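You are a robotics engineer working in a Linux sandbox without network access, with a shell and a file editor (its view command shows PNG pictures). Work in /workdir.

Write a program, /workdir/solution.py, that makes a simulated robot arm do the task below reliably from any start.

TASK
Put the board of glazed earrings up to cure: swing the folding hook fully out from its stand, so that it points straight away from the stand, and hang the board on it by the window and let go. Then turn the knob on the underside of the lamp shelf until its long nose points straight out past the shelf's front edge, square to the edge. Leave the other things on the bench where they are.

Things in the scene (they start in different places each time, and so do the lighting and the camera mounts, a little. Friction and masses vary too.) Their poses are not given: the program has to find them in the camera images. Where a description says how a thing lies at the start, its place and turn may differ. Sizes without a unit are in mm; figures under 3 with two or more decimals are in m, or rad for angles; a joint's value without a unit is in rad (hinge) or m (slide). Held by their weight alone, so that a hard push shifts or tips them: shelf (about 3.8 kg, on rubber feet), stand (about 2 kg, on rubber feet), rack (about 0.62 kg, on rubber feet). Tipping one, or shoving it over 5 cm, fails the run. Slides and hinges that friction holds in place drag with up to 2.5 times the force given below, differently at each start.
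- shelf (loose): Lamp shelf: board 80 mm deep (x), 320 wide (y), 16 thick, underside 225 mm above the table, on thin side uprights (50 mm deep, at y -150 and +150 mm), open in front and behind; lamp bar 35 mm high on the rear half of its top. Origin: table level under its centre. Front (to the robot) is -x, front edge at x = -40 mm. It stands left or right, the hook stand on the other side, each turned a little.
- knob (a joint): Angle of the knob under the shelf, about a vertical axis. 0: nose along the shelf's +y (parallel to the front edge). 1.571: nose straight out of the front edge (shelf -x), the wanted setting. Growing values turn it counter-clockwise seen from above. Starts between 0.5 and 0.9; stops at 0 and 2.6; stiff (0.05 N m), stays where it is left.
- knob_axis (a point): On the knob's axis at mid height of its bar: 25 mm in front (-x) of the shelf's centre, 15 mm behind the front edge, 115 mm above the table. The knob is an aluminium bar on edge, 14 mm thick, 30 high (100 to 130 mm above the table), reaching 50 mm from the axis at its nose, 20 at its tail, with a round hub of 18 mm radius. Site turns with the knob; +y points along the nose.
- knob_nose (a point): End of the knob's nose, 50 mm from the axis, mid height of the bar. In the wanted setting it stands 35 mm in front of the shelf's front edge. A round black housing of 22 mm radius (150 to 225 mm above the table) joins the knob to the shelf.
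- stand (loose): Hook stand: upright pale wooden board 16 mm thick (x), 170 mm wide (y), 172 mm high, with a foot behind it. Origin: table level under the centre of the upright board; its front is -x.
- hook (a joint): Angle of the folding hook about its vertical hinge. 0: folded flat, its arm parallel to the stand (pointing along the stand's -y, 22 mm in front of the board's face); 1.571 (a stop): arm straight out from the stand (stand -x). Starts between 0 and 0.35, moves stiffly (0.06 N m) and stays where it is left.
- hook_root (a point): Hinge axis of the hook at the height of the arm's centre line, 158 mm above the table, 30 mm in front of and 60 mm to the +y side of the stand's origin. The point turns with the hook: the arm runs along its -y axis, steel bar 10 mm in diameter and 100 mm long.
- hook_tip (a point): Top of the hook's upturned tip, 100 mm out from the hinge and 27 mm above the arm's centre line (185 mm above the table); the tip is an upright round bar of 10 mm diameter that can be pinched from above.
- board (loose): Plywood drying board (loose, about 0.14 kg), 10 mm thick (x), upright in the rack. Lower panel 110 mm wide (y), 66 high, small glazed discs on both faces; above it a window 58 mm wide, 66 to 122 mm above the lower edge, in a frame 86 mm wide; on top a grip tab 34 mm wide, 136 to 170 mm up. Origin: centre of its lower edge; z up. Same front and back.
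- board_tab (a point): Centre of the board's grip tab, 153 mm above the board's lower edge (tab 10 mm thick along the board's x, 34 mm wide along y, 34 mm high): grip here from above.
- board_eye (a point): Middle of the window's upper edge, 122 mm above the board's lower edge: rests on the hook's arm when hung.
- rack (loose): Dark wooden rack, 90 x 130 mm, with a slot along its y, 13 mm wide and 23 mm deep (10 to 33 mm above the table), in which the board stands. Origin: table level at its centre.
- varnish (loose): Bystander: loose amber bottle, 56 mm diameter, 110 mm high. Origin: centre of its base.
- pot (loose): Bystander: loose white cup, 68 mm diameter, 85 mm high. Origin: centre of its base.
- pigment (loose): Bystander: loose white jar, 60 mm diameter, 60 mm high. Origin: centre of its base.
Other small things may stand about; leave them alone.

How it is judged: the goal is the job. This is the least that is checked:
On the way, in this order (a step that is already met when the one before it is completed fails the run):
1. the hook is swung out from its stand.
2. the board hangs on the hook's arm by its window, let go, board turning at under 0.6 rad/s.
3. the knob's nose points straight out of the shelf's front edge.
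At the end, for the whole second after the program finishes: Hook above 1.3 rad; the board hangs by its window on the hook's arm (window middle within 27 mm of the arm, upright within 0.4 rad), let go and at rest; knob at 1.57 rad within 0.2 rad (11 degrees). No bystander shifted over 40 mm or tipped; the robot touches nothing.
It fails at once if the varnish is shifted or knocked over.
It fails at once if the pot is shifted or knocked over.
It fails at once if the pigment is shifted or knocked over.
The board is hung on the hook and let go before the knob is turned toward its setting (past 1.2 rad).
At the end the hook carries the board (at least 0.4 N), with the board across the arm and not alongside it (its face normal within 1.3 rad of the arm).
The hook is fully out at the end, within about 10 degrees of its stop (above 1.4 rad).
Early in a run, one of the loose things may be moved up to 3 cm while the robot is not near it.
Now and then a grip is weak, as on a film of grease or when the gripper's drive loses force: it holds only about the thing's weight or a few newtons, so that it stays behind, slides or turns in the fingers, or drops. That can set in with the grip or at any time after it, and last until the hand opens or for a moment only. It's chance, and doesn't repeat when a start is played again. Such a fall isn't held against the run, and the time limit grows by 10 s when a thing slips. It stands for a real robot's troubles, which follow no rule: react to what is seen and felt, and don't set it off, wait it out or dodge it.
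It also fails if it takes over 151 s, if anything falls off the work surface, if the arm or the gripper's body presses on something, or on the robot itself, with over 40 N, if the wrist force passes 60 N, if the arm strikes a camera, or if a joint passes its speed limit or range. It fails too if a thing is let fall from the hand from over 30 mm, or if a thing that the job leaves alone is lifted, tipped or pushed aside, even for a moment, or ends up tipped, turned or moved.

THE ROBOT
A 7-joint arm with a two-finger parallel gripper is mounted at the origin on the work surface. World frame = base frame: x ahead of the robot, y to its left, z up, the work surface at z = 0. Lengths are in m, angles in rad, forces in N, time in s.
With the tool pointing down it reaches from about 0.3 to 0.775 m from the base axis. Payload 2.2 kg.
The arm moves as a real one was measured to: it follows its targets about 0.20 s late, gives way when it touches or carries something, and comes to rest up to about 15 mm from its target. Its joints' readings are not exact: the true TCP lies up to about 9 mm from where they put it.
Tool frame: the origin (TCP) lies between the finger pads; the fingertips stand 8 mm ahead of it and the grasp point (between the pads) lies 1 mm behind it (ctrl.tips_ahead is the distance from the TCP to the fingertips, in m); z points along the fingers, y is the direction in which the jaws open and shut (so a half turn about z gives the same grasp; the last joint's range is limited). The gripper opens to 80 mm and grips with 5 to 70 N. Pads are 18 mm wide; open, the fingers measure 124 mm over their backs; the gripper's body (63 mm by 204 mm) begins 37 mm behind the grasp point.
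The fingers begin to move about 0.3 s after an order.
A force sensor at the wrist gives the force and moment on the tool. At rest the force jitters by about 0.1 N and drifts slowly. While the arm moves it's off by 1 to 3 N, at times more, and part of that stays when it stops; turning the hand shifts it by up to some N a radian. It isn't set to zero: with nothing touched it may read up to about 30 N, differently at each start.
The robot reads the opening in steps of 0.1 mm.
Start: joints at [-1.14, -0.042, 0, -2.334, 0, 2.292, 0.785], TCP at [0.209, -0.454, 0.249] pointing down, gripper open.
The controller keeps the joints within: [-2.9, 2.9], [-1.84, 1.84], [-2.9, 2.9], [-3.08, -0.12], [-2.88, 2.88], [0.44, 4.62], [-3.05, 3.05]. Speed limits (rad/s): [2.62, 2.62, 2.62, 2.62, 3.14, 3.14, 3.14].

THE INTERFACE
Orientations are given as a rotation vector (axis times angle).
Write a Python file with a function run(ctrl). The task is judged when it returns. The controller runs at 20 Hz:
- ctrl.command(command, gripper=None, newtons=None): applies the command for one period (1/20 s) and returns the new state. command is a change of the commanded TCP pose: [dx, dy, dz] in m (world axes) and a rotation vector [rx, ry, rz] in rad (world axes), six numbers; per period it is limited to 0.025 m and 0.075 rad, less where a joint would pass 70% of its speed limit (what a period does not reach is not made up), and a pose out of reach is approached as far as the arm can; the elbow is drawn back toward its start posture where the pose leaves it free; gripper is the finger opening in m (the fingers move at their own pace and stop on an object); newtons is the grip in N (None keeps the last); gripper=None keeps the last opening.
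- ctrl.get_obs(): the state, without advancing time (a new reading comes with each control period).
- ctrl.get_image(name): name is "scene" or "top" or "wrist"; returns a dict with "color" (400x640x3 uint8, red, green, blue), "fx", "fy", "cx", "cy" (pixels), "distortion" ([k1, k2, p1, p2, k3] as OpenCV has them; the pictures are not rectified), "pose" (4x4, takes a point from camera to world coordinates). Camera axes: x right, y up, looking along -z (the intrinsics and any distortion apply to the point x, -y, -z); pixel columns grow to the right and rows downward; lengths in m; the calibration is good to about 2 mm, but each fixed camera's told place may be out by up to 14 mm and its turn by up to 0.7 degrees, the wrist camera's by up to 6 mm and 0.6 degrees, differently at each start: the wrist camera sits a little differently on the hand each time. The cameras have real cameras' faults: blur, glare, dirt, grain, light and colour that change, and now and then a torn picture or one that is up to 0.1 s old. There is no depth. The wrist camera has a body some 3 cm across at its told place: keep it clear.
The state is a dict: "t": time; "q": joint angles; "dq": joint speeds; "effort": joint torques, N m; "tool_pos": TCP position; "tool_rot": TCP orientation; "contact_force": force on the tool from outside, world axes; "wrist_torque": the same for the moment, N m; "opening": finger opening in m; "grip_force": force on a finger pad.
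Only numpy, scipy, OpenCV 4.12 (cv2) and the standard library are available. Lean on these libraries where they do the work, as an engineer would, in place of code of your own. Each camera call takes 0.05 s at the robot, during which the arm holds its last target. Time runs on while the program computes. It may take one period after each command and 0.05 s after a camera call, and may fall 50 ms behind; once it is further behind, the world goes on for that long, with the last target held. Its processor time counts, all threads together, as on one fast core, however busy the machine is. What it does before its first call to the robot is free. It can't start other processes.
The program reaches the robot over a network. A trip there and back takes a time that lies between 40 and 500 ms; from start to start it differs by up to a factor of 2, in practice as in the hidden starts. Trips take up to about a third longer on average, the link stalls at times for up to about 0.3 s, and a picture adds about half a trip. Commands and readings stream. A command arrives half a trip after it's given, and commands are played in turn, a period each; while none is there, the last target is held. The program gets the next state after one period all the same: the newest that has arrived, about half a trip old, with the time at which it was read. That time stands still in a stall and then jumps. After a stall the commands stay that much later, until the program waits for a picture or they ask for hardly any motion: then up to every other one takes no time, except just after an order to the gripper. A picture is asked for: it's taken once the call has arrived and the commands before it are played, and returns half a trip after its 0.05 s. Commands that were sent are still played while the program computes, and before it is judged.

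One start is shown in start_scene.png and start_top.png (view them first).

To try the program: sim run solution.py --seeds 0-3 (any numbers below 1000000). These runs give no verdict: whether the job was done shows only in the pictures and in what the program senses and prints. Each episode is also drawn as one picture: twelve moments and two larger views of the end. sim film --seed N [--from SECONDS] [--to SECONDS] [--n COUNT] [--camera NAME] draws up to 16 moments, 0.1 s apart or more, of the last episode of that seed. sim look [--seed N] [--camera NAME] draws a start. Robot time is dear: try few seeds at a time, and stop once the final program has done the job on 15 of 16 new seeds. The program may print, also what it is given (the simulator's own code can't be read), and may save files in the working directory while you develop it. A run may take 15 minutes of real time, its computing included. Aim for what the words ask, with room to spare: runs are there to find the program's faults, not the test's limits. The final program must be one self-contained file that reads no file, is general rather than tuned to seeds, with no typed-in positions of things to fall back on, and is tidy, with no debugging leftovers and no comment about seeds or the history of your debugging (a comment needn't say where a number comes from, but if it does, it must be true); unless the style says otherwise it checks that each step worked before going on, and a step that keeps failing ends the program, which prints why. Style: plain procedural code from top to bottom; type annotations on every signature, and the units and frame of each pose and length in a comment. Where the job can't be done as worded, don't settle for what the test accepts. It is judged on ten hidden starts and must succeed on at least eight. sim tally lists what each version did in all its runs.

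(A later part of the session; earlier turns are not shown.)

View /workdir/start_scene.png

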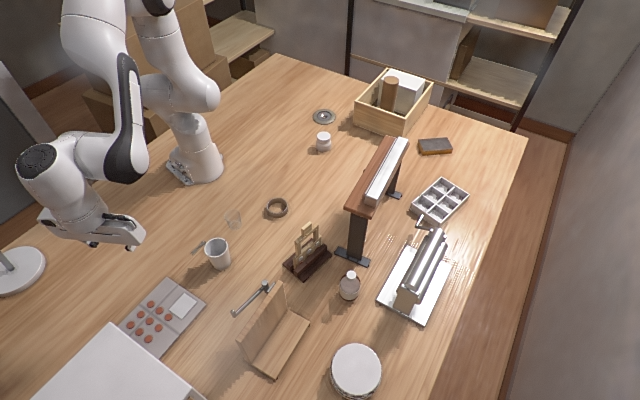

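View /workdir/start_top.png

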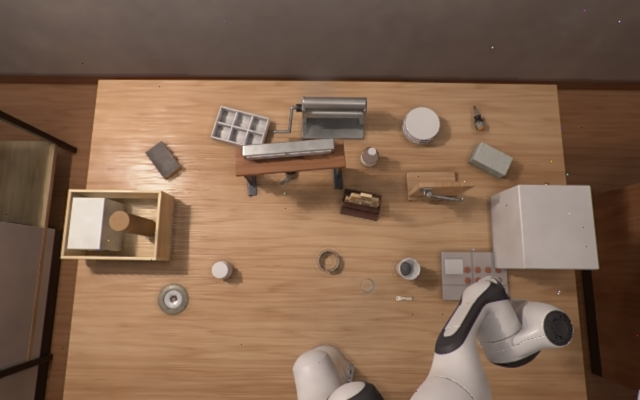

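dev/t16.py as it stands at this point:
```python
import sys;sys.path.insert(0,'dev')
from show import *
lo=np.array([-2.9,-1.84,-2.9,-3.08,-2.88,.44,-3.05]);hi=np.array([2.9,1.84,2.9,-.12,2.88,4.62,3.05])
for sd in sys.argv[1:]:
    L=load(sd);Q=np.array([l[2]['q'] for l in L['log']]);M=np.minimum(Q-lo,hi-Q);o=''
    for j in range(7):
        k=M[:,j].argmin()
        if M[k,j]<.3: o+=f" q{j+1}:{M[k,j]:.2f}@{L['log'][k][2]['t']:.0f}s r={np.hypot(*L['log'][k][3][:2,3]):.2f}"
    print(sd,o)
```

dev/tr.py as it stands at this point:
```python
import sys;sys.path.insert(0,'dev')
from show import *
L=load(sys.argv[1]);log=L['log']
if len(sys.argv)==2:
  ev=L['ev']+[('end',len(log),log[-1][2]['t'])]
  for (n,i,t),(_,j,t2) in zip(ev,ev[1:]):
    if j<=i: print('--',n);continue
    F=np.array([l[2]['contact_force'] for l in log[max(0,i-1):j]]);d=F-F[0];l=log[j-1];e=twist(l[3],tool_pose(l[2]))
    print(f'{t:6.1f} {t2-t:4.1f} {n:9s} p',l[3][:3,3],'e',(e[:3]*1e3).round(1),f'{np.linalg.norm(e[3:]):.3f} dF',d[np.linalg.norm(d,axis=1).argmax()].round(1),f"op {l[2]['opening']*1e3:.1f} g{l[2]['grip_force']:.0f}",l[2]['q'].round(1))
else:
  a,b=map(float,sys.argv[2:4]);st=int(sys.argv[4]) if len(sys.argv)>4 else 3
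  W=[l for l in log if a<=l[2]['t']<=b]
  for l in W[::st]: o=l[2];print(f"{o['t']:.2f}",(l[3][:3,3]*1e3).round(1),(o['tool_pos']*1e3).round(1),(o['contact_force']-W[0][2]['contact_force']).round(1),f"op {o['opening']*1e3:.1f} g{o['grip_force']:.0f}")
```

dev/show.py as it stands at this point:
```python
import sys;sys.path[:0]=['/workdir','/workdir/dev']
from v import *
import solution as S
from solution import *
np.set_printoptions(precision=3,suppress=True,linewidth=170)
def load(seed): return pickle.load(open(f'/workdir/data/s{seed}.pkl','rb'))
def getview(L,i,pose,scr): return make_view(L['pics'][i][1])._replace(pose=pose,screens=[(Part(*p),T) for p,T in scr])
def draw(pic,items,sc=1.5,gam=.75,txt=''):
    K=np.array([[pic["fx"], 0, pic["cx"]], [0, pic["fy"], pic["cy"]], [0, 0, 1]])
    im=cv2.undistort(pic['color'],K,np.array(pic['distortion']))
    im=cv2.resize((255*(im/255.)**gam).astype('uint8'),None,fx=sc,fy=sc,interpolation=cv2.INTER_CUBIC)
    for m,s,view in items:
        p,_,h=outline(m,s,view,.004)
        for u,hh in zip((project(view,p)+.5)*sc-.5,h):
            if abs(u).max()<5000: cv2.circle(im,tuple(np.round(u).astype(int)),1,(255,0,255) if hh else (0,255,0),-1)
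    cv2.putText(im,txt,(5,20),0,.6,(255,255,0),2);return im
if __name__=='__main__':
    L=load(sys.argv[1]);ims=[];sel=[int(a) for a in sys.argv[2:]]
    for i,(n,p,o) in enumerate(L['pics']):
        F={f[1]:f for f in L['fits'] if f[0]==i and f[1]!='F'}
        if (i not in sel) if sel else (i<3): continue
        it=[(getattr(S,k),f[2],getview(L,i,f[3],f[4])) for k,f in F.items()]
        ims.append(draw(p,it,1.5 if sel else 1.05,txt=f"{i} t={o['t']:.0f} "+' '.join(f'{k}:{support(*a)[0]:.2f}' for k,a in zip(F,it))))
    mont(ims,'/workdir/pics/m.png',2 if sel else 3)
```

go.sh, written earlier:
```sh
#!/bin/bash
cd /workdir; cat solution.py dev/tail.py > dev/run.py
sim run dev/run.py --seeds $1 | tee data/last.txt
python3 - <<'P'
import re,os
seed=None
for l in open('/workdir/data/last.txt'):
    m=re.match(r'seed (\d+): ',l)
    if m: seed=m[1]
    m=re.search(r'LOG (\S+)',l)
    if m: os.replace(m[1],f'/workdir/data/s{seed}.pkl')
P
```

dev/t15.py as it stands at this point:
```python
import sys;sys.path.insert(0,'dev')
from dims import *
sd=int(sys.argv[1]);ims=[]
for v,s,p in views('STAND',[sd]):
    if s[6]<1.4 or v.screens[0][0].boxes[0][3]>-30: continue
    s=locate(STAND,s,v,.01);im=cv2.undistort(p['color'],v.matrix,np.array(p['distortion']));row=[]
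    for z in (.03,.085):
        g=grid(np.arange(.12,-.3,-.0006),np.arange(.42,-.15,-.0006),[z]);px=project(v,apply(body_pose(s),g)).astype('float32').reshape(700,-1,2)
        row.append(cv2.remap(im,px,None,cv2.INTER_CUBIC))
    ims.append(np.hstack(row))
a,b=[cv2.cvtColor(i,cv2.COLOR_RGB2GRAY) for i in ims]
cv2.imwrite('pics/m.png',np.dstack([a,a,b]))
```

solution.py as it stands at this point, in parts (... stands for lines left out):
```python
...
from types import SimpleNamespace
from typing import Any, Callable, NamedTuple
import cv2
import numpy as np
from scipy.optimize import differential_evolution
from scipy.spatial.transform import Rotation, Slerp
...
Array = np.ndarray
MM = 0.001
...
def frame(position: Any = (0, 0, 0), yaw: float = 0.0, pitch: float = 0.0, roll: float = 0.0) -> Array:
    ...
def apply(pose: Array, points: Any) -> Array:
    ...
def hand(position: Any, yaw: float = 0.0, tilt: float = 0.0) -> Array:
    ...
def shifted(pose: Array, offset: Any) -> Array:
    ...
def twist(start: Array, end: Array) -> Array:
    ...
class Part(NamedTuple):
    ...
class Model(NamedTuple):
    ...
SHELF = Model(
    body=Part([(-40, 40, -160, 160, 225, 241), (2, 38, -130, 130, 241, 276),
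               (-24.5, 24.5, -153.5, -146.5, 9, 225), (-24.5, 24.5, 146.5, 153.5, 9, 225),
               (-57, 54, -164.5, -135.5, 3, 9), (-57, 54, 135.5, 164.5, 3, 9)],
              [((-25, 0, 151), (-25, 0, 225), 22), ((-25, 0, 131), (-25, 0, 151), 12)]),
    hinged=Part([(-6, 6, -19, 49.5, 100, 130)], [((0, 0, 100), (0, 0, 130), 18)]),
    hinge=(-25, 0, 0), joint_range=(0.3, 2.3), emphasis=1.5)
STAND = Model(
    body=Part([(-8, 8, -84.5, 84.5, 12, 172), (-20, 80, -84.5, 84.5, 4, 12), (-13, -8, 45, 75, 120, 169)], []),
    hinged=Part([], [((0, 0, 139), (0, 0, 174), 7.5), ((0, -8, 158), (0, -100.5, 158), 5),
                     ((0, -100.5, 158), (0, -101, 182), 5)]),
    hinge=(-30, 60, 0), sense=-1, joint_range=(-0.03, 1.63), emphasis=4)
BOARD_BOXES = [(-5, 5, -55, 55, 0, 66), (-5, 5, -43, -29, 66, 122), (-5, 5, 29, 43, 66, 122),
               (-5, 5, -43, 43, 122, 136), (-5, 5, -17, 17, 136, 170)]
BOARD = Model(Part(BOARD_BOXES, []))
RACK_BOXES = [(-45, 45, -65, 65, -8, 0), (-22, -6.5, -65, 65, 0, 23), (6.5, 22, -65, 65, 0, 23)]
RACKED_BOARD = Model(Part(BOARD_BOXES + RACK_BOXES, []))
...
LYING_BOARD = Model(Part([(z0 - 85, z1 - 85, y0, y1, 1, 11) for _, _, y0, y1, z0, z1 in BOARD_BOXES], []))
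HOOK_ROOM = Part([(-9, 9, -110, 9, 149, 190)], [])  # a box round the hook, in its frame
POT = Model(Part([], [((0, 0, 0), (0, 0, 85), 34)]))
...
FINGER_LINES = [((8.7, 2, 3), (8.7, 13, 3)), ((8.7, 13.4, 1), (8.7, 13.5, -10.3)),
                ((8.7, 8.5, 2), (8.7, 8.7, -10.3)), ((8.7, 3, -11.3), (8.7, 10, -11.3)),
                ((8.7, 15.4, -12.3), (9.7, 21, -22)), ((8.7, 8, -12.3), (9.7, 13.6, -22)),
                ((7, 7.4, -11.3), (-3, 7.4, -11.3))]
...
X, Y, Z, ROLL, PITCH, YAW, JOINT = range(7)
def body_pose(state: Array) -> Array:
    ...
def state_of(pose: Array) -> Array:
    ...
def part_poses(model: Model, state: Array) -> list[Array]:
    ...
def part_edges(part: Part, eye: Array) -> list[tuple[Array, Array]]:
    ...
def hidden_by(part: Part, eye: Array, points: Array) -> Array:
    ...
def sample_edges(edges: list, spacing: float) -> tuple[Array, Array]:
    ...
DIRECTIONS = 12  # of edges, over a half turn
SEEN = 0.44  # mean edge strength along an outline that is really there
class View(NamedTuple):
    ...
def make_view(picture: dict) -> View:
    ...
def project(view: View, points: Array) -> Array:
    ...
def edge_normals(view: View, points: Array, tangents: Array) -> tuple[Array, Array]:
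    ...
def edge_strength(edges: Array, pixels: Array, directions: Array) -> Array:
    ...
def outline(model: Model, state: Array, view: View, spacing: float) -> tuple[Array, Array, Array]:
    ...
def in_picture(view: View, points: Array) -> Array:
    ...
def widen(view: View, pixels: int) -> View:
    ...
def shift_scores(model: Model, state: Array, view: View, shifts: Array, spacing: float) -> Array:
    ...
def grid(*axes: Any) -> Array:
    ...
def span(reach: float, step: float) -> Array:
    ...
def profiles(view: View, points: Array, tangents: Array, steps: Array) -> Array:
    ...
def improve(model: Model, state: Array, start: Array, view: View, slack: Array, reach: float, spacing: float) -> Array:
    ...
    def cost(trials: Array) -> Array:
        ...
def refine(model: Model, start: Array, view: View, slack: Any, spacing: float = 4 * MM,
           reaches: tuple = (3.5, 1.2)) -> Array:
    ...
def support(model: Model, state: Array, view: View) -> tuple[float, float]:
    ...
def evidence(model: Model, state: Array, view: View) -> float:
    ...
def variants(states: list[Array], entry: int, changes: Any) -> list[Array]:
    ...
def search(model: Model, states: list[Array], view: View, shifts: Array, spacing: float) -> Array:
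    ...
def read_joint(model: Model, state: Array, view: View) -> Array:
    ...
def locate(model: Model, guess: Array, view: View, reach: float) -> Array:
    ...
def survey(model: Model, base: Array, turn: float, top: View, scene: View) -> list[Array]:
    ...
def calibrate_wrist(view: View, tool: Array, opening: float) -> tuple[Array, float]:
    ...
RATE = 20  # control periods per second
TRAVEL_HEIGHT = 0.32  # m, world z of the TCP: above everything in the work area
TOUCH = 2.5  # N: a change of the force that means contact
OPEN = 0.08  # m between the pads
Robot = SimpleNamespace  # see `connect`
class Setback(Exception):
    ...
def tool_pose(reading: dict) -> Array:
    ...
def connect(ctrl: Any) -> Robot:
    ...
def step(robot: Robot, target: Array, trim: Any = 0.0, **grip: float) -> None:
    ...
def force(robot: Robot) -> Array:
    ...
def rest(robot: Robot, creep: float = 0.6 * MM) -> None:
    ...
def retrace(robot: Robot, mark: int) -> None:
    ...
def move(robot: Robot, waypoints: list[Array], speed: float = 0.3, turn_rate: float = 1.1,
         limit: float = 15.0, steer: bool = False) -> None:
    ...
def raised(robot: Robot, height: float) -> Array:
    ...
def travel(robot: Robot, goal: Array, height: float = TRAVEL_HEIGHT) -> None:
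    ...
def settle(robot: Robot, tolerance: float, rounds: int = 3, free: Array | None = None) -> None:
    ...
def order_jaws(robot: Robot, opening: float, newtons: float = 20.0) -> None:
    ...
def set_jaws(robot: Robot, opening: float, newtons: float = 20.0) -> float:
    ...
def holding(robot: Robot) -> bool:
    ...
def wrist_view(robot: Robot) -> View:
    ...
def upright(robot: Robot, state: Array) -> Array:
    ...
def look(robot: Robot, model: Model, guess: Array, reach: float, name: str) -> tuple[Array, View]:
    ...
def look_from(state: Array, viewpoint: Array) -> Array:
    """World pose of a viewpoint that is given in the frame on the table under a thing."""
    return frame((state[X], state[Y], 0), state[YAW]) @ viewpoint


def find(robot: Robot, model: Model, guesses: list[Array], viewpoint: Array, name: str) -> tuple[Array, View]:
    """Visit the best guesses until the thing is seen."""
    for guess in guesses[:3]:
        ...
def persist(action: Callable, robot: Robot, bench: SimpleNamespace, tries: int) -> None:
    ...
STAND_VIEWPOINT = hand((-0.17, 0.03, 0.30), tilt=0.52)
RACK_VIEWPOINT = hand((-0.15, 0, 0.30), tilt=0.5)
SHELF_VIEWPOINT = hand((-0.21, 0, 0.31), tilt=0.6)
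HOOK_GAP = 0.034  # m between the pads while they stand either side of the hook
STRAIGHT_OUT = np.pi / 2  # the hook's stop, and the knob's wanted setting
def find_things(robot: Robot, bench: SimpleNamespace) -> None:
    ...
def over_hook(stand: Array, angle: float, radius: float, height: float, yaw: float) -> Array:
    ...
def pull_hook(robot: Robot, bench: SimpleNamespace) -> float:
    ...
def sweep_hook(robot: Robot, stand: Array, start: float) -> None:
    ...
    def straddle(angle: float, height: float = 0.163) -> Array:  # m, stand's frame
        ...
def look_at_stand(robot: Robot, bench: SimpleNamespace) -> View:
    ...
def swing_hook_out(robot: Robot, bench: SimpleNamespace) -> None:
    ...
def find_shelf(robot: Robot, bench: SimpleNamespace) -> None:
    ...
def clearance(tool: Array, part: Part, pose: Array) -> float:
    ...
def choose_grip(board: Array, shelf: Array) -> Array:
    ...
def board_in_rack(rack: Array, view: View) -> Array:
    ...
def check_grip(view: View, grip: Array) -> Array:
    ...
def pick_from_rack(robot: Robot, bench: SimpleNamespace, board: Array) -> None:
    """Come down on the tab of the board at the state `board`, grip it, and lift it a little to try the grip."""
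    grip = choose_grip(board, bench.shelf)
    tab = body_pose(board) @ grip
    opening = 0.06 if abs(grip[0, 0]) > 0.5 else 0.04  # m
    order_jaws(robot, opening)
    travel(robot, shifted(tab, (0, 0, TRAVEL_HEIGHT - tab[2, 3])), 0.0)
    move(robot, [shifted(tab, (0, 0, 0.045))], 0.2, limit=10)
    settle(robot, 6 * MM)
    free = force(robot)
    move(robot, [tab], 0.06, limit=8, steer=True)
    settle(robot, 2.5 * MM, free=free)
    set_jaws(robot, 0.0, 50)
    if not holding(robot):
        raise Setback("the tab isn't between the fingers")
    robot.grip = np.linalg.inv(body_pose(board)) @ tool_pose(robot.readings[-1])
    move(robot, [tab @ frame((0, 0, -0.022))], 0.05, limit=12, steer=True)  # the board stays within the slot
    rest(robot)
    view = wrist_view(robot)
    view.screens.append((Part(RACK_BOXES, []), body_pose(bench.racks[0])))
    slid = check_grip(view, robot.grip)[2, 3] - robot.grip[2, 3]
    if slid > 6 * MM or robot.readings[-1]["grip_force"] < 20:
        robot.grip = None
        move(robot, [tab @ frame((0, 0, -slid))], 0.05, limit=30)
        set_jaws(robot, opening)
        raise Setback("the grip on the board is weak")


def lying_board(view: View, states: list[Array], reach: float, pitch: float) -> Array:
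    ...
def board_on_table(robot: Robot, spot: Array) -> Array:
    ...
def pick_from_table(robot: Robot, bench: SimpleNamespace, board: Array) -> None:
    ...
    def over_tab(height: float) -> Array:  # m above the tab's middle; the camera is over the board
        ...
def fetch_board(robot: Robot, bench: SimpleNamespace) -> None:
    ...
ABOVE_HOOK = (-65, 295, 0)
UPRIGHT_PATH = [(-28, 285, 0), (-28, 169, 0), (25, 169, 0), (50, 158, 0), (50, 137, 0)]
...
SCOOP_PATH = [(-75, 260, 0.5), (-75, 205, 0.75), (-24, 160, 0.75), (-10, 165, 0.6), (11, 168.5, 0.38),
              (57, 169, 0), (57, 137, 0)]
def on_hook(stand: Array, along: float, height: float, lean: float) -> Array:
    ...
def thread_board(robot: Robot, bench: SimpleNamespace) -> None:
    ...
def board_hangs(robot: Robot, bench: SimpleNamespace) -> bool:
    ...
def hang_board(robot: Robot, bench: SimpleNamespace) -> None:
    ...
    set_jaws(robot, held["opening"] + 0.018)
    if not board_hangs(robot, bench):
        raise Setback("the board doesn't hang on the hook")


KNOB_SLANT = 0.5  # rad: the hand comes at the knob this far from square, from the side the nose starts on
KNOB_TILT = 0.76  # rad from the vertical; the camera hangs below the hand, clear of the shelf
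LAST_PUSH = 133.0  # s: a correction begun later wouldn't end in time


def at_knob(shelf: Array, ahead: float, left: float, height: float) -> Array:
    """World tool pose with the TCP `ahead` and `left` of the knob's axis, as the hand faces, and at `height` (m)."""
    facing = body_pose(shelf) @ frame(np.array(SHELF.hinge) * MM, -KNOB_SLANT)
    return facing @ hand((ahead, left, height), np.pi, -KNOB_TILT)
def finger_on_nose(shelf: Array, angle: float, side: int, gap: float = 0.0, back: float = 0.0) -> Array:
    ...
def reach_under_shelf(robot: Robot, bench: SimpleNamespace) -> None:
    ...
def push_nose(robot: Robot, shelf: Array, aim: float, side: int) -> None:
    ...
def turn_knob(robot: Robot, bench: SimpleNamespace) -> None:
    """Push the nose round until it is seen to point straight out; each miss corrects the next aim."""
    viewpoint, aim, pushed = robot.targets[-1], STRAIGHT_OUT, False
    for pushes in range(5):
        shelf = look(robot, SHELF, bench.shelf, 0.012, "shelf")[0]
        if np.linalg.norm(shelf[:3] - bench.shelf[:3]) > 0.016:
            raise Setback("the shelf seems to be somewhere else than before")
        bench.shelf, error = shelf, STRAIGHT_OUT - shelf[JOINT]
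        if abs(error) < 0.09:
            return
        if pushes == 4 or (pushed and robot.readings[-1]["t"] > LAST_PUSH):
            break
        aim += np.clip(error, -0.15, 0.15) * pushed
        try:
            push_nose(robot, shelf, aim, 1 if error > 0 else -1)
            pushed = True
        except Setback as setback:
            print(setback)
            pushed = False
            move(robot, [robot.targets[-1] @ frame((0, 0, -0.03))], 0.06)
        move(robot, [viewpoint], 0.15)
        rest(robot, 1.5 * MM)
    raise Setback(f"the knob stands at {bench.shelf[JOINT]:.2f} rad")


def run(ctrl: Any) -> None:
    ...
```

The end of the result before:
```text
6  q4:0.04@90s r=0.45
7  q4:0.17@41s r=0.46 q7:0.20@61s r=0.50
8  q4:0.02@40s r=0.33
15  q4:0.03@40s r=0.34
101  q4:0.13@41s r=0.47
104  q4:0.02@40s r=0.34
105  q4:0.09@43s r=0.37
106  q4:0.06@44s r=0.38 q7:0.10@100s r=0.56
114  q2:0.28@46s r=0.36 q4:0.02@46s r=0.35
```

```bash
cd /workdir && python3 - <<'E'
s=open('solution.py').read()
def rep(a,b):
    global s
    assert s.count(a)==1,(s.count(a),a)
    s=s.replace(a,b)
rep('''given in the frame on the table under a thing."""
    return frame((state[X], state[Y], 0), state[YAW]) @ viewpoint
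''','''given in the frame on the table under a thing.

    Near the base it is raised, or the elbow would fold to its limit.
    """
    pose = frame((state[X], state[Y], 0), state[YAW]) @ viewpoint
    return shifted(pose, (0, 0, np.clip(0.38 - np.hypot(pose[0, 3], pose[1, 3]), 0, 0.08)))
''')
rep('''        raise Setback("the grip on the board is weak")
''','''        raise Setback("the grip on the board is weak")
    move(robot, [tab @ frame((0, 0, -0.055))], 0.05, limit=12, steer=True)
''')
rep('grip it, and lift it a little to try the grip."""','grip it, try the grip, and lift it out."""')
open('solution.py','w').write(s)
E
dev/go.sh 105,120; python3 dev/t16.py 105 120; sim tally | tail -2
```

```text
seed 105: ran (93.2 s, 10.05 s of it while the program computed)
  peaks (forces smoothed over 0.04 s; joint_speed as a share of its limit): {'wrist_N': 6.74, 'joint_speed': 0.67}
  printed:
      [8.6] STAND [0.675 0.266 0.001 0.    0.    0.008 0.208] [0.674 0.727]
    [8.6] pull_hook
      [12.4] STAND [0.678 0.263 0.006 0.    0.    0.016 0.207] [0.656 0.731]
    [19.4] sweep_hook
      [32.6] STAND [0.675 0.266 0.001 0.    0.    0.009 1.565] [0.673 0.734]
      [37.3] SHELF [ 0.646 -0.245  0.001  0.     0.     0.146  0.711] [0.653 0.559]
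    [37.3] hang_board
    [37.3] fetch_board
      [41.4] RACKED_BOARD [ 0.425 -0.081  0.014  0.     0.    -0.56  -0.001] [0.592 0.   ]
    [41.4] pick_from_rack
    [53.3] thread_board
      [57.0] STAND [0.679 0.258 0.002 0.    0.    0.001 1.568] [0.609 0.733]
      [70.9] STAND [0.674 0.266 0.001 0.    0.    0.013 1.567] [0.65  0.652]
    [70.9] reach_under_shelf
    [78.6] turn_knob
      [79.2] SHELF [ 0.649 -0.238  0.006  0.     0.     0.173  0.697] [0.657 0.608]
      [91.0] SHELF [ 0.65  -0.238  0.007  0.     0.     0.167  1.533] [0.655 0.58 ]
    Done: hook at 1.57 rad, board hung, knob at 1.53 rad.
    LOG /workdir/data/r_27234176352.pkl
seed 120: ran (97.67 s, 10.12 s of it while the program computed)
  peaks (forces smoothed over 0.04 s; joint_speed as a share of its limit): {'wrist_N': 6.53, 'joint_speed': 0.64}
  printed:
      [8.5] STAND [ 0.643  0.259  0.002  0.     0.    -0.06   0.038] [0.655 0.698]
    [8.5] pull_hook
      [12.9] STAND [ 0.646  0.256  0.005  0.     0.    -0.058  0.043] [0.655 0.732]
    [20.4] sweep_hook
      [32.5] STAND [ 0.642  0.259  0.001  0.     0.    -0.059  1.564] [0.653 0.729]
      [37.5] SHELF [ 0.628 -0.331  0.     0.     0.    -0.127  0.593] [0.667 0.536]
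    [37.5] hang_board
    [37.5] fetch_board
      [41.7] RACKED_BOARD [ 0.566  0.053  0.011  0.     0.     0.351 -0.01 ] [0.634 0.   ]
    [41.7] pick_from_rack
    [55.6] thread_board
      [58.9] STAND [ 0.647  0.25   0.003  0.     0.    -0.071  1.571] [0.632 0.683]
      [73.7] STAND [ 0.642  0.26   0.002  0.     0.    -0.058  1.564] [0.623 0.633]
    [73.7] reach_under_shelf
    [81.8] turn_knob
      [82.4] SHELF [ 0.629 -0.329  0.007  0.     0.    -0.105  0.537] [0.623 0.564]
      [95.3] SHELF [ 0.631 -0.328  0.007  0.     0.    -0.108  1.655] [0.651 0.52 ]
    Done: hook at 1.56 rad, board hung, knob at 1.65 rad.
    LOG /workdir/data/r_27242006943.pkl
seed 105 drawn, picture: /workdir/pics/film_62_105.png
seed 120 drawn, picture: /workdir/pics/film_62_120.png
2 run
105  q4:0.18@40s r=0.32
120  q4:0.25@6s r=0.45
version 13, dev/run.py: 2 runs, on seeds 105,120; peak wrist force 7 N, highest fall 0 mm, largest shift of a thing to be left alone 2 mm
The program as it stands hasn't run.
```

```bash
cd /workdir && cat solution.py dev/tail.py > dev/part.py && cat >> dev/part.py <<'E'
def _run(ctrl):
    robot=connect(ctrl);bench=SimpleNamespace(left_hand_at=None)
    find_things(robot,bench);find_shelf(robot,bench);fetch_board(robot,bench);move(robot,[raised(robot,.3)]);rest(robot)
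E
sim run dev/part.py --seeds 114 | tee data/o.txt; mv $(grep -o '/workdir/data/r_[0-9]*.pkl' data/o.txt) data/s9114.pkl; sim tally | tail -2; python3 dev/tr.py 9114 | tail -9
```

```text
seed 114: ran (31.57 s, 4.75 s of it while the program computed)
  peaks (forces smoothed over 0.04 s; joint_speed as a share of its limit): {'wrist_N': 2.34, 'joint_speed': 0.43}
  printed:
      [7.8] STAND [ 0.533 -0.311  0.001  0.     0.    -0.017  0.325] [0.621 0.715]
      [12.4] SHELF [0.558 0.25  0.001 0.    0.    0.383 0.569] [0.684 0.618]
    [12.4] fetch_board
      [16.6] RACKED_BOARD [ 0.46  -0.056  0.012  0.     0.    -0.107 -0.003] [0.581 0.   ]
    [16.6] pick_from_rack
    LOG /workdir/data/r_27308727282.pkl
seed 114 drawn, picture: /workdir/pics/film_63_114.png
1 run
version 14, dev/part.py: 1 runs, on seeds 114; peak wrist force 2 N, highest fall 0 mm, largest shift of a thing to be left alone 2 mm
The program as it stands hasn't run.
  17.2  1.8 move      p [ 0.46  -0.056  0.32 ] e [-72.4   6.6  23. ] 0.632 dF [-0.3  2.5  1.2] op 40.0 g0 [-0.3 -0.6  0.1 -2.7  0.2  2.2 -0.4]
  18.9  1.1 move      p [ 0.46  -0.056  0.206] e [-1.2  3.1 92. ] 0.025 dF [-0.2 -3.2 -1. ] op 40.0 g0 [-0.2 -0.2  0.1 -2.4  0.   2.2 -0.8]
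  20.0  0.9 settle    p [ 0.46  -0.056  0.206] e [-0.5  2.4 -0.5] 0.025 dF [-1.2  0.8 -2.4] op 40.0 g0 [-0.2 -0.1  0.1 -2.5  0.   2.4 -0.8]
  21.0  1.1 move      p [ 0.46  -0.056  0.161] e [-0.   1.4 37.7] 0.022 dF [-1.  -0.4  0.3] op 40.0 g0 [-0.2 -0.   0.  -2.5  0.   2.4 -0.8]
  22.0  0.9 settle    p [ 0.46  -0.056  0.161] e [ 0.1 -0.2  1.6] 0.024 dF [ 1.6  0.9 -0. ] op 40.0 g0 [-0.2  0.   0.  -2.5  0.   2.5 -0.8]
  23.0  1.3 set_jaws  p [ 0.46  -0.056  0.161] e [ 0.8 -0.3  1.8] 0.022 dF [ 1.6 -0.  -0.2] op 9.7 g49 [-0.2  0.   0.  -2.5  0.   2.5 -0.8]
  24.3  2.5 move      p [ 0.46  -0.056  0.183] e [ 2.2 -0.2 -8.7] 0.019 dF [ 0.  -1.1 -0.2] op 9.7 g49 [-0.1  0.   0.  -2.5  0.   2.5 -0.8]
  26.8  1.2 move      p [ 0.46  -0.056  0.216] e [  1.1  -0.2 -36.5] 0.018 dF [ 0.7 -0.  -0.4] op 9.7 g49 [-0.1 -0.   0.  -2.5  0.   2.5 -0.8]
  28.0  1.7 move      p [ 0.46  -0.056  0.3  ] e [-0.1  0.   2.5] 0.017 dF [-1.4  0.8  2.6] op 9.7 g49 [-0.1 -0.2  0.  -2.4  0.   2.2 -0.8]
```

```bash
cd /workdir && cat > dev/idle.py <<'E'
def run(ctrl):
    for _ in range(400): ctrl.command([0]*6)
E
sim run dev/idle.py --seeds 114; sim tally | tail -2; python3 - <<'E'
import sys;sys.path.insert(0,'dev')
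from show import *
L=load(9114);W=[l for l in L['log'] if 22.5<l[2]['t']<29.5]
for l in W[::4]:
    o=l[2];print(f"{o['t']:.1f}",(o['tool_pos']*1e3).round(1),twist(l[3],tool_pose(o))[3:],(o['contact_force']-W[0][2]['contact_force']).round(1),(o['wrist_torque']-W[0][2]['wrist_torque']).round(2),o['opening'])
E
```

```text
seed 114: ran (21.57 s)
  peaks (forces smoothed over 0.04 s; joint_speed as a share of its limit): {'wrist_N': 0.04, 'joint_speed': 0.0}
seed 114 drawn, picture: /workdir/pics/film_64_114.png
1 run
version 15, dev/idle.py: 1 runs, on seeds 114; peak wrist force 0 N, highest fall 0 mm, largest shift of a thing to be left alone 0 mm
The program as it stands hasn't run.
22.5 [460.1 -55.7 169.8] [ 0.015  0.009 -0.014] [0. 0. 0.] [0. 0. 0.] 0.03996
22.7 [460.1 -56.  163.3] [ 0.016  0.011 -0.014] [0.6 1.2 0.7] [-0.01  0.01 -0.  ] 0.03996
22.9 [460.2 -56.  162.6] [ 0.016  0.011 -0.014] [0.3 0.8 0.8] [0.01 0.   0.  ] 0.03996
23.1 [460.2 -56.  162.6] [ 0.015  0.011 -0.014] [0.4 0.7 0.7] [0.   0.01 0.01] 0.03996
23.3 [460.2 -56.  162.6] [ 0.015  0.011 -0.014] [0.5 0.7 0.7] [-0.01  0.01  0.01] 0.03996
23.5 [460.2 -56.  162.6] [ 0.015  0.011 -0.014] [0.3 0.7 0.5] [ 0.   -0.    0.01] 0.03996
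23.7 [460.2 -56.  162.6] [ 0.015  0.011 -0.014] [0.2 0.7 0.6] [ 0.01 -0.01  0.  ] 0.03996
23.9 [460.2 -56.  162.6] [ 0.015  0.011 -0.014] [0.4 0.7 0.6] [-0.01  0.01 -0.  ] 0.03159
24.1 [460.3 -56.  162.6] [ 0.015  0.011 -0.014] [0.3 0.8 0.5] [-0.01  0.01  0.  ] 0.0135
24.3 [460.9 -56.1 162.8] [ 0.015  0.008 -0.014] [ 0.8  0.8 -0.5] [-0.01 -0.19 -0.02] 0.00972
24.5 [460.9 -56.1 162.8] [ 0.015  0.008 -0.014] [ 0.8  0.8 -0.3] [-0.01 -0.19 -0.03] 0.00972
24.7 [460.9 -56.1 162.8] [ 0.015  0.008 -0.014] [ 0.9  0.9 -0.4] [-0.   -0.18 -0.02] 0.00972
24.9 [460.9 -56.1 162.8] [ 0.015  0.008 -0.014] [ 0.7  0.8 -0.4] [-0.01 -0.19 -0.03] 0.00972
25.1 [460.9 -56.1 162.8] [ 0.015  0.008 -0.014] [ 0.8  0.8 -0.4] [-0.02 -0.18 -0.03] 0.00972
25.3 [461.1 -56.  163.1] [ 0.014  0.007 -0.014] [ 0.6  1.3 -0.5] [-0.02 -0.09 -0.02] 0.00972
25.5 [462.3 -56.  167.9] [ 0.013 -0.001 -0.013] [ 0.9 -0.2 -0.7] [ 0.01  0.01 -0.  ] 0.00972
25.7 [462.5 -55.9 173.3] [ 0.013 -0.005 -0.013] [-0.1  0.9 -0. ] [ 0.01  0.08 -0.01] 0.00972
25.9 [462.4 -55.9 174.2] [ 0.013 -0.005 -0.013] [ 0.2  0.5 -0.6] [ 0.02  0.07 -0.  ] 0.00972
27.2 [462.4 -55.9 174.2] [ 0.013 -0.005 -0.013] [-0.1  0.6 -0.8] [ 0.02  0.06 -0.01] 0.00972
27.4 [462.4 -55.9 174.2] [ 0.013 -0.005 -0.013] [ 0.1  0.6 -0.8] [ 0.02  0.06 -0.01] 0.00972
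27.6 [462.4 -55.9 174.2] [ 0.013 -0.005 -0.013] [ 0.   0.7 -0.6] [0.02 0.06 0.  ] 0.00972
27.8 [462.2 -55.9 174.5] [ 0.013 -0.004 -0.013] [ 0.4  0.7 -1. ] [ 0.    0.02 -0.  ] 0.00972
28.0 [461.3 -55.8 179.4] [ 0.013 -0.002 -0.013] [ 0.5  0.5 -0.8] [0.02 0.02 0.  ] 0.00972
28.2 [461.  -55.7 190. ] [ 0.012 -0.003 -0.012] [-0.   0.6 -1.4] [ 0.    0.01 -0.  ] 0.00972
28.4 [460.7 -55.6 201.5] [ 0.012 -0.004 -0.012] [ 1.2  0.4 -1.1] [0.01 0.02 0.  ] 0.00972
28.6 [460.1 -55.5 212.1] [ 0.012 -0.005 -0.012] [ 0.1  0.1 -0.2] [ 0.01  0.01 -0.01] 0.00972
28.8 [459.4 -55.4 216.1] [ 0.012 -0.005 -0.012] [-0.   0.9 -1. ] [0.01 0.03 0.01] 0.00972
29.0 [459.9 -55.4 230.7] [ 0.013  0.004 -0.012] [-0.5  1.2 -1.3] [-0.01  0.02 -0.  ] 0.00972
29.2 [462.6 -55.6 271.1] [ 0.012  0.003 -0.011] [1.  1.4 0.9] [ 0.   -0.02  0.  ] 0.00972
29.4 [461.7 -55.6 299.2] [ 0.011 -0.009 -0.011] [-0.2  0.7  0.2] [ 0.01  0.02 -0.01] 0.00972
```

```bash
cd /workdir && python3 - <<'E'
import ast,re
s=open('solution.py').read()
def rep(a,b):
    global s
    assert s.count(a)==1,(s.count(a),a)
    s=s.replace(a,b)
rep('''(pushed and robot.readings[-1]["t"] > LAST_PUSH)''','''(abs(error) < 0.2 and robot.readings[-1]["t"] > LAST_PUSH)''')
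rep("# s: a correction begun later wouldn't end in time","# s: after this, a small correction isn't worth overrunning the time for")
open('solution.py','w').write(s)
T=ast.parse(s)
for f in ast.walk(T):
    if isinstance(f,ast.FunctionDef):
        A=f.args.args+[a for a in (f.args.vararg,f.args.kwarg) if a]
        if f.returns is None or any(a.annotation is None for a in A): print('unannotated',f.name)
        for a in A:
            if not any(isinstance(n,ast.Name) and n.id==a.arg for n in ast.walk(f)): print('unused arg',f.name,a.arg)
for n in set(re.findall(r'^(?:def |class )?([A-Za-z_]\w*)(?= =|\()',s,re.M)):
    if len(re.findall(r'\b'+n+r'\b',s))<2: print('unused',n)
print([l for l in s.split('\n') if len(l)>120 or 'print(' in l])
E
sim run solution.py --seeds 200-203
```

```text
unused run
['            print(setback)', '            print(f"{action.__name__}: {setback}")', '        print(setback)', '        print(setback)', '            print(setback)', '        print(f"Stopped: {setback}.")', '        print(f"Done: hook at {bench.stand[JOINT]:.2f} rad, board hung, knob at {bench.shelf[JOINT]:.2f} rad.")']
seed 200: ran (103.02 s, 9.38 s of it while the program computed)
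  peaks (forces smoothed over 0.04 s; joint_speed as a share of its limit): {'wrist_N': 6.4, 'joint_speed': 0.64}
  printed:
    Done: hook at 1.57 rad, board hung, knob at 1.62 rad.
seed 201: ran (96.31 s, 9.65 s of it while the program computed)
  peaks (forces smoothed over 0.04 s; joint_speed as a share of its limit): {'wrist_N': 5.57, 'joint_speed': 0.58}
  printed:
    Done: hook at 1.57 rad, board hung, knob at 1.54 rad.
seed 202: ran (102.46 s, 9.36 s of it while the program computed)
  peaks (forces smoothed over 0.04 s; joint_speed as a share of its limit): {'wrist_N': 5.62, 'joint_speed': 0.69}
  printed:
    Done: hook at 1.57 rad, board hung, knob at 1.58 rad.
seed 203: ran (98.12 s, 9.66 s of it while the program computed)
  peaks (forces smoothed over 0.04 s; joint_speed as a share of its limit): {'wrist_N': 6.41, 'joint_speed': 0.71}
  printed:
    Done: hook at 1.57 rad, board hung, knob at 1.66 rad.
seed 200 drawn, picture: /workdir/pics/film_68_200.png
seed 201 drawn, picture: /workdir/pics/film_68_201.png
seed 202 drawn, picture: /workdir/pics/film_68_202.png
seed 203 drawn, picture: /workdir/pics/film_68_203.png
4 run
```

```bash
cd /workdir && sim run solution.py --seeds 204-207; cat > dev/ends.py <<'E'
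import cv2,sys,glob,numpy as np
ims=[]
for s in sys.argv[1:]:
    f=sorted(glob.glob(f'pics/film_*_{s}.png'),key=lambda f:int(f.split('_')[1]))[-1];im=cv2.imread(f)[675:]
    im=np.hstack([im[60:360,150:480],im[60:360,600:1200]]).copy();cv2.putText(im,s,(5,25),0,.9,(0,255,255),2);ims.append(im)
cv2.imwrite('pics/m.png',np.vstack([np.hstack(ims[k:k+2]) for k in range(0,len(ims),2)]))
E
python3 dev/ends.py 200 201 202 203 204 205 206 207; sim tally | tail -1
```

View /workdir/pics/m.png

```text
seed 204: ran (124.57 s, 11.28 s of it while the program computed)
  peaks (forces smoothed over 0.04 s; joint_speed as a share of its limit): {'wrist_N': 6.14, 'joint_speed': 0.65}
  printed:
    Done: hook at 1.57 rad, board hung, knob at 1.57 rad.
seed 205: ran (101.74 s, 9.78 s of it while the program computed)
  peaks (forces smoothed over 0.04 s; joint_speed as a share of its limit): {'wrist_N': 8.48, 'joint_speed': 0.71}
  printed:
    Done: hook at 1.57 rad, board hung, knob at 1.59 rad.
seed 206: ran (105.87 s, 10.35 s of it while the program computed)
  peaks (forces smoothed over 0.04 s; joint_speed as a share of its limit): {'wrist_N': 5.94, 'joint_speed': 0.65}
  printed:
    Done: hook at 1.57 rad, board hung, knob at 1.51 rad.
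seed 207: ran (115.01 s, 10.14 s of it while the program computed)
  peaks (forces smoothed over 0.04 s; joint_speed as a share of its limit): {'wrist_N': 6.78, 'joint_speed': 0.7}
  printed:
    Done: hook at 1.57 rad, board hung, knob at 1.51 rad.
seed 204 drawn, picture: /workdir/pics/film_72_204.png
seed 205 drawn, picture: /workdir/pics/film_72_205.png
seed 206 drawn, picture: /workdir/pics/film_72_206.png
seed 207 drawn, picture: /workdir/pics/film_72_207.png
4 run
version 16, solution.py as it stands: 8 runs, on seeds 200-207; peak wrist force 8 N, highest fall 0 mm, largest shift of a thing to be left alone 2 mm
```

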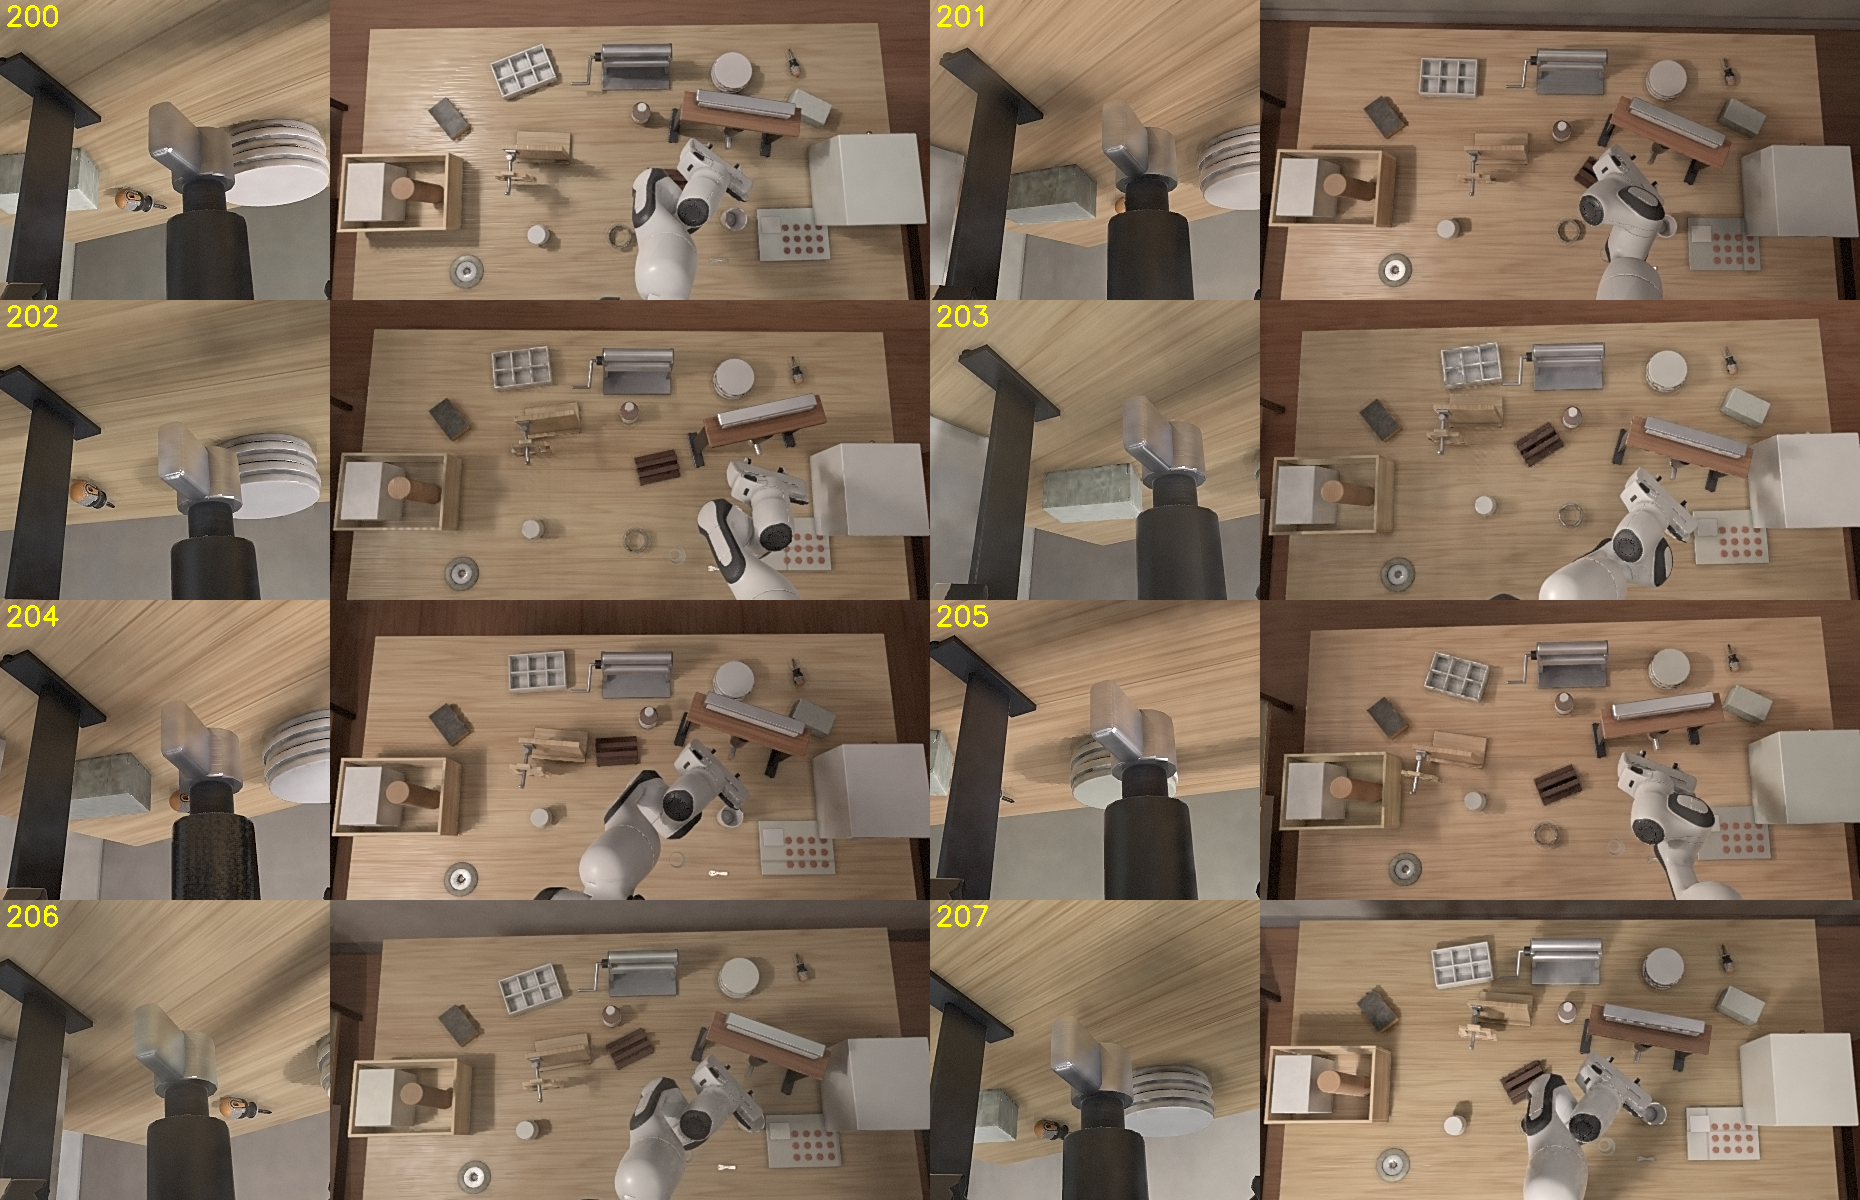

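```bash
cd /workdir && sim run solution.py --seeds 208-211
```

```text
seed 208: ran (117.06 s, 10.26 s of it while the program computed)
  peaks (forces smoothed over 0.04 s; joint_speed as a share of its limit): {'wrist_N': 5.62, 'joint_speed': 0.52}
  printed:
    hang_board: the grip on the board is weak
    Done: hook at 1.57 rad, board hung, knob at 1.53 rad.
seed 209: ran (109.66 s, 10.37 s of it while the program computed)
  peaks (forces smoothed over 0.04 s; joint_speed as a share of its limit): {'wrist_N': 6.39, 'joint_speed': 0.51}
  printed:
    Done: hook at 1.57 rad, board hung, knob at 1.57 rad.
seed 210: ran (92.75 s, 9.4 s of it while the program computed)
  peaks (forces smoothed over 0.04 s; joint_speed as a share of its limit): {'wrist_N': 4.12, 'joint_speed': 0.59}
  printed:
    Done: hook at 1.57 rad, board hung, knob at 1.52 rad.
seed 211: ran (100.95 s, 9.39 s of it while the program computed)
  peaks (forces smoothed over 0.04 s; joint_speed as a share of its limit): {'wrist_N': 5.63, 'joint_speed': 0.71}
  printed:
    Done: hook at 1.57 rad, board hung, knob at 1.56 rad.
seed 208 drawn, picture: /workdir/pics/film_76_208.png
seed 209 drawn, picture: /workdir/pics/film_76_209.png
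seed 210 drawn, picture: /workdir/pics/film_76_210.png
seed 211 drawn, picture: /workdir/pics/film_76_211.png
4 run
```

```bash
cd /workdir && sim run solution.py --seeds 212-215; python3 dev/ends.py 208 209 210 211 212 213 214 215; sim tally
```

View /workdir/pics/m.png

```text
seed 212: ran (106.36 s, 10.09 s of it while the program computed)
  peaks (forces smoothed over 0.04 s; joint_speed as a share of its limit): {'wrist_N': 5.28, 'joint_speed': 0.51}
  printed:
    Done: hook at 1.57 rad, board hung, knob at 1.57 rad.
seed 213: ran (90.25 s, 8.7 s of it while the program computed)
  peaks (forces smoothed over 0.04 s; joint_speed as a share of its limit): {'wrist_N': 4.36, 'joint_speed': 0.46}
  printed:
    Done: hook at 1.57 rad, board hung, knob at 1.51 rad.
seed 214: ran (132.97 s, 10.82 s of it while the program computed)
  peaks (forces smoothed over 0.04 s; joint_speed as a share of its limit): {'wrist_N': 5.99, 'joint_speed': 0.7}
  printed:
    Done: hook at 1.57 rad, board hung, knob at 1.55 rad.
seed 215: ran (92.98 s, 9.27 s of it while the program computed)
  peaks (forces smoothed over 0.04 s; joint_speed as a share of its limit): {'wrist_N': 6.1, 'joint_speed': 0.69}
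  printed:
    Done: hook at 1.57 rad, board hung, knob at 1.61 rad.
seed 212 drawn, picture: /workdir/pics/film_80_212.png
seed 213 drawn, picture: /workdir/pics/film_80_213.png
seed 214 drawn, picture: /workdir/pics/film_80_214.png
seed 215 drawn, picture: /workdir/pics/film_80_215.png
4 run
versions 1-4: 34 runs
version 5, dev/run.py: 4 runs, on seeds 1,5-6,15; peak wrist force 9 N, highest fall 1 mm, largest shift of a thing to be left alone 1 mm
version 6, dev/run.py: 4 runs, on seeds 6-8,15; peak wrist force 8 N, highest fall 0 mm, largest shift of a thing to be left alone 1 mm
version 7, dev/run.py: 2 runs, on seeds 100-101; peak wrist force 11 N, highest fall 164 mm, largest shift of a thing to be left alone 1 mm
version 8, dev/run.py: 2 runs, on seeds 101-102; peak wrist force 26 N, highest fall 145 mm, largest shift of a thing to be left alone 12 mm
version 9, dev/run.py: 1 runs, on seeds 101; peak wrist force 10 N, highest fall 157 mm, largest shift of a thing to be left alone 0 mm
version 10, dev/run.py: 4 runs, on seeds 103-106; peak wrist force 7 N, highest fall 0 mm, largest shift of a thing to be left alone 3 mm
version 11, solution.py: 8 runs, on seeds 110-117; peak wrist force 9 N, highest fall 1 mm, largest shift of a thing to be left alone 3 mm
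version 12, dev/run.py: 1 runs, on seeds 114; peak wrist force 5 N, highest fall 0 mm, largest shift of a thing to be left alone 2 mm
version 13, dev/run.py: 2 runs, on seeds 105,120; peak wrist force 7 N, highest fall 0 mm, largest shift of a thing to be left alone 2 mm
version 14, dev/part.py: 1 runs, on seeds 114; peak wrist force 2 N, highest fall 0 mm, largest shift of a thing to be left alone 2 mm
version 15, dev/idle.py: 1 runs, on seeds 114; peak wrist force 0 N, highest fall 0 mm, largest shift of a thing to be left alone 0 mm
version 16, solution.py as it stands: 16 runs, on seeds 200-215; peak wrist force 8 N, highest fall 0 mm, largest shift of a thing to be left alone 2 mm
```

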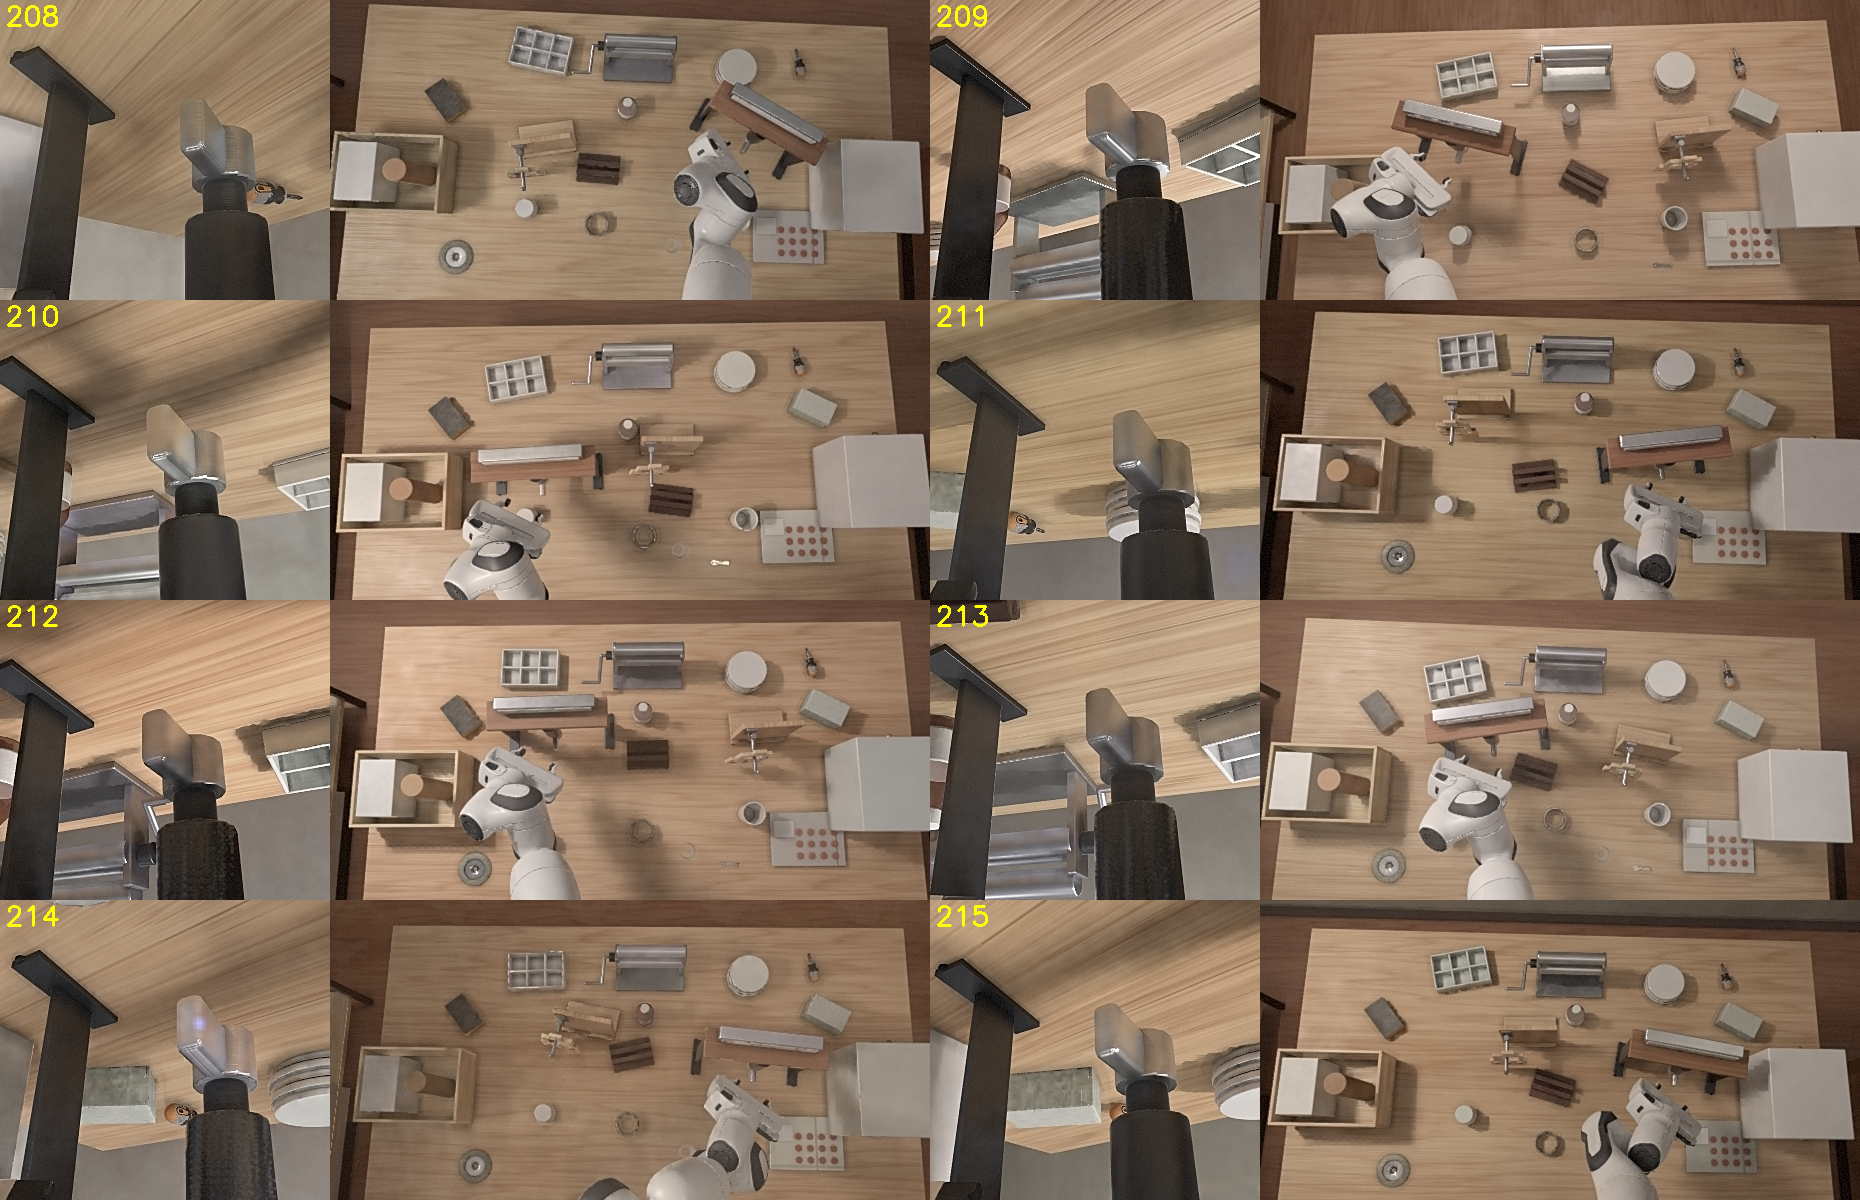

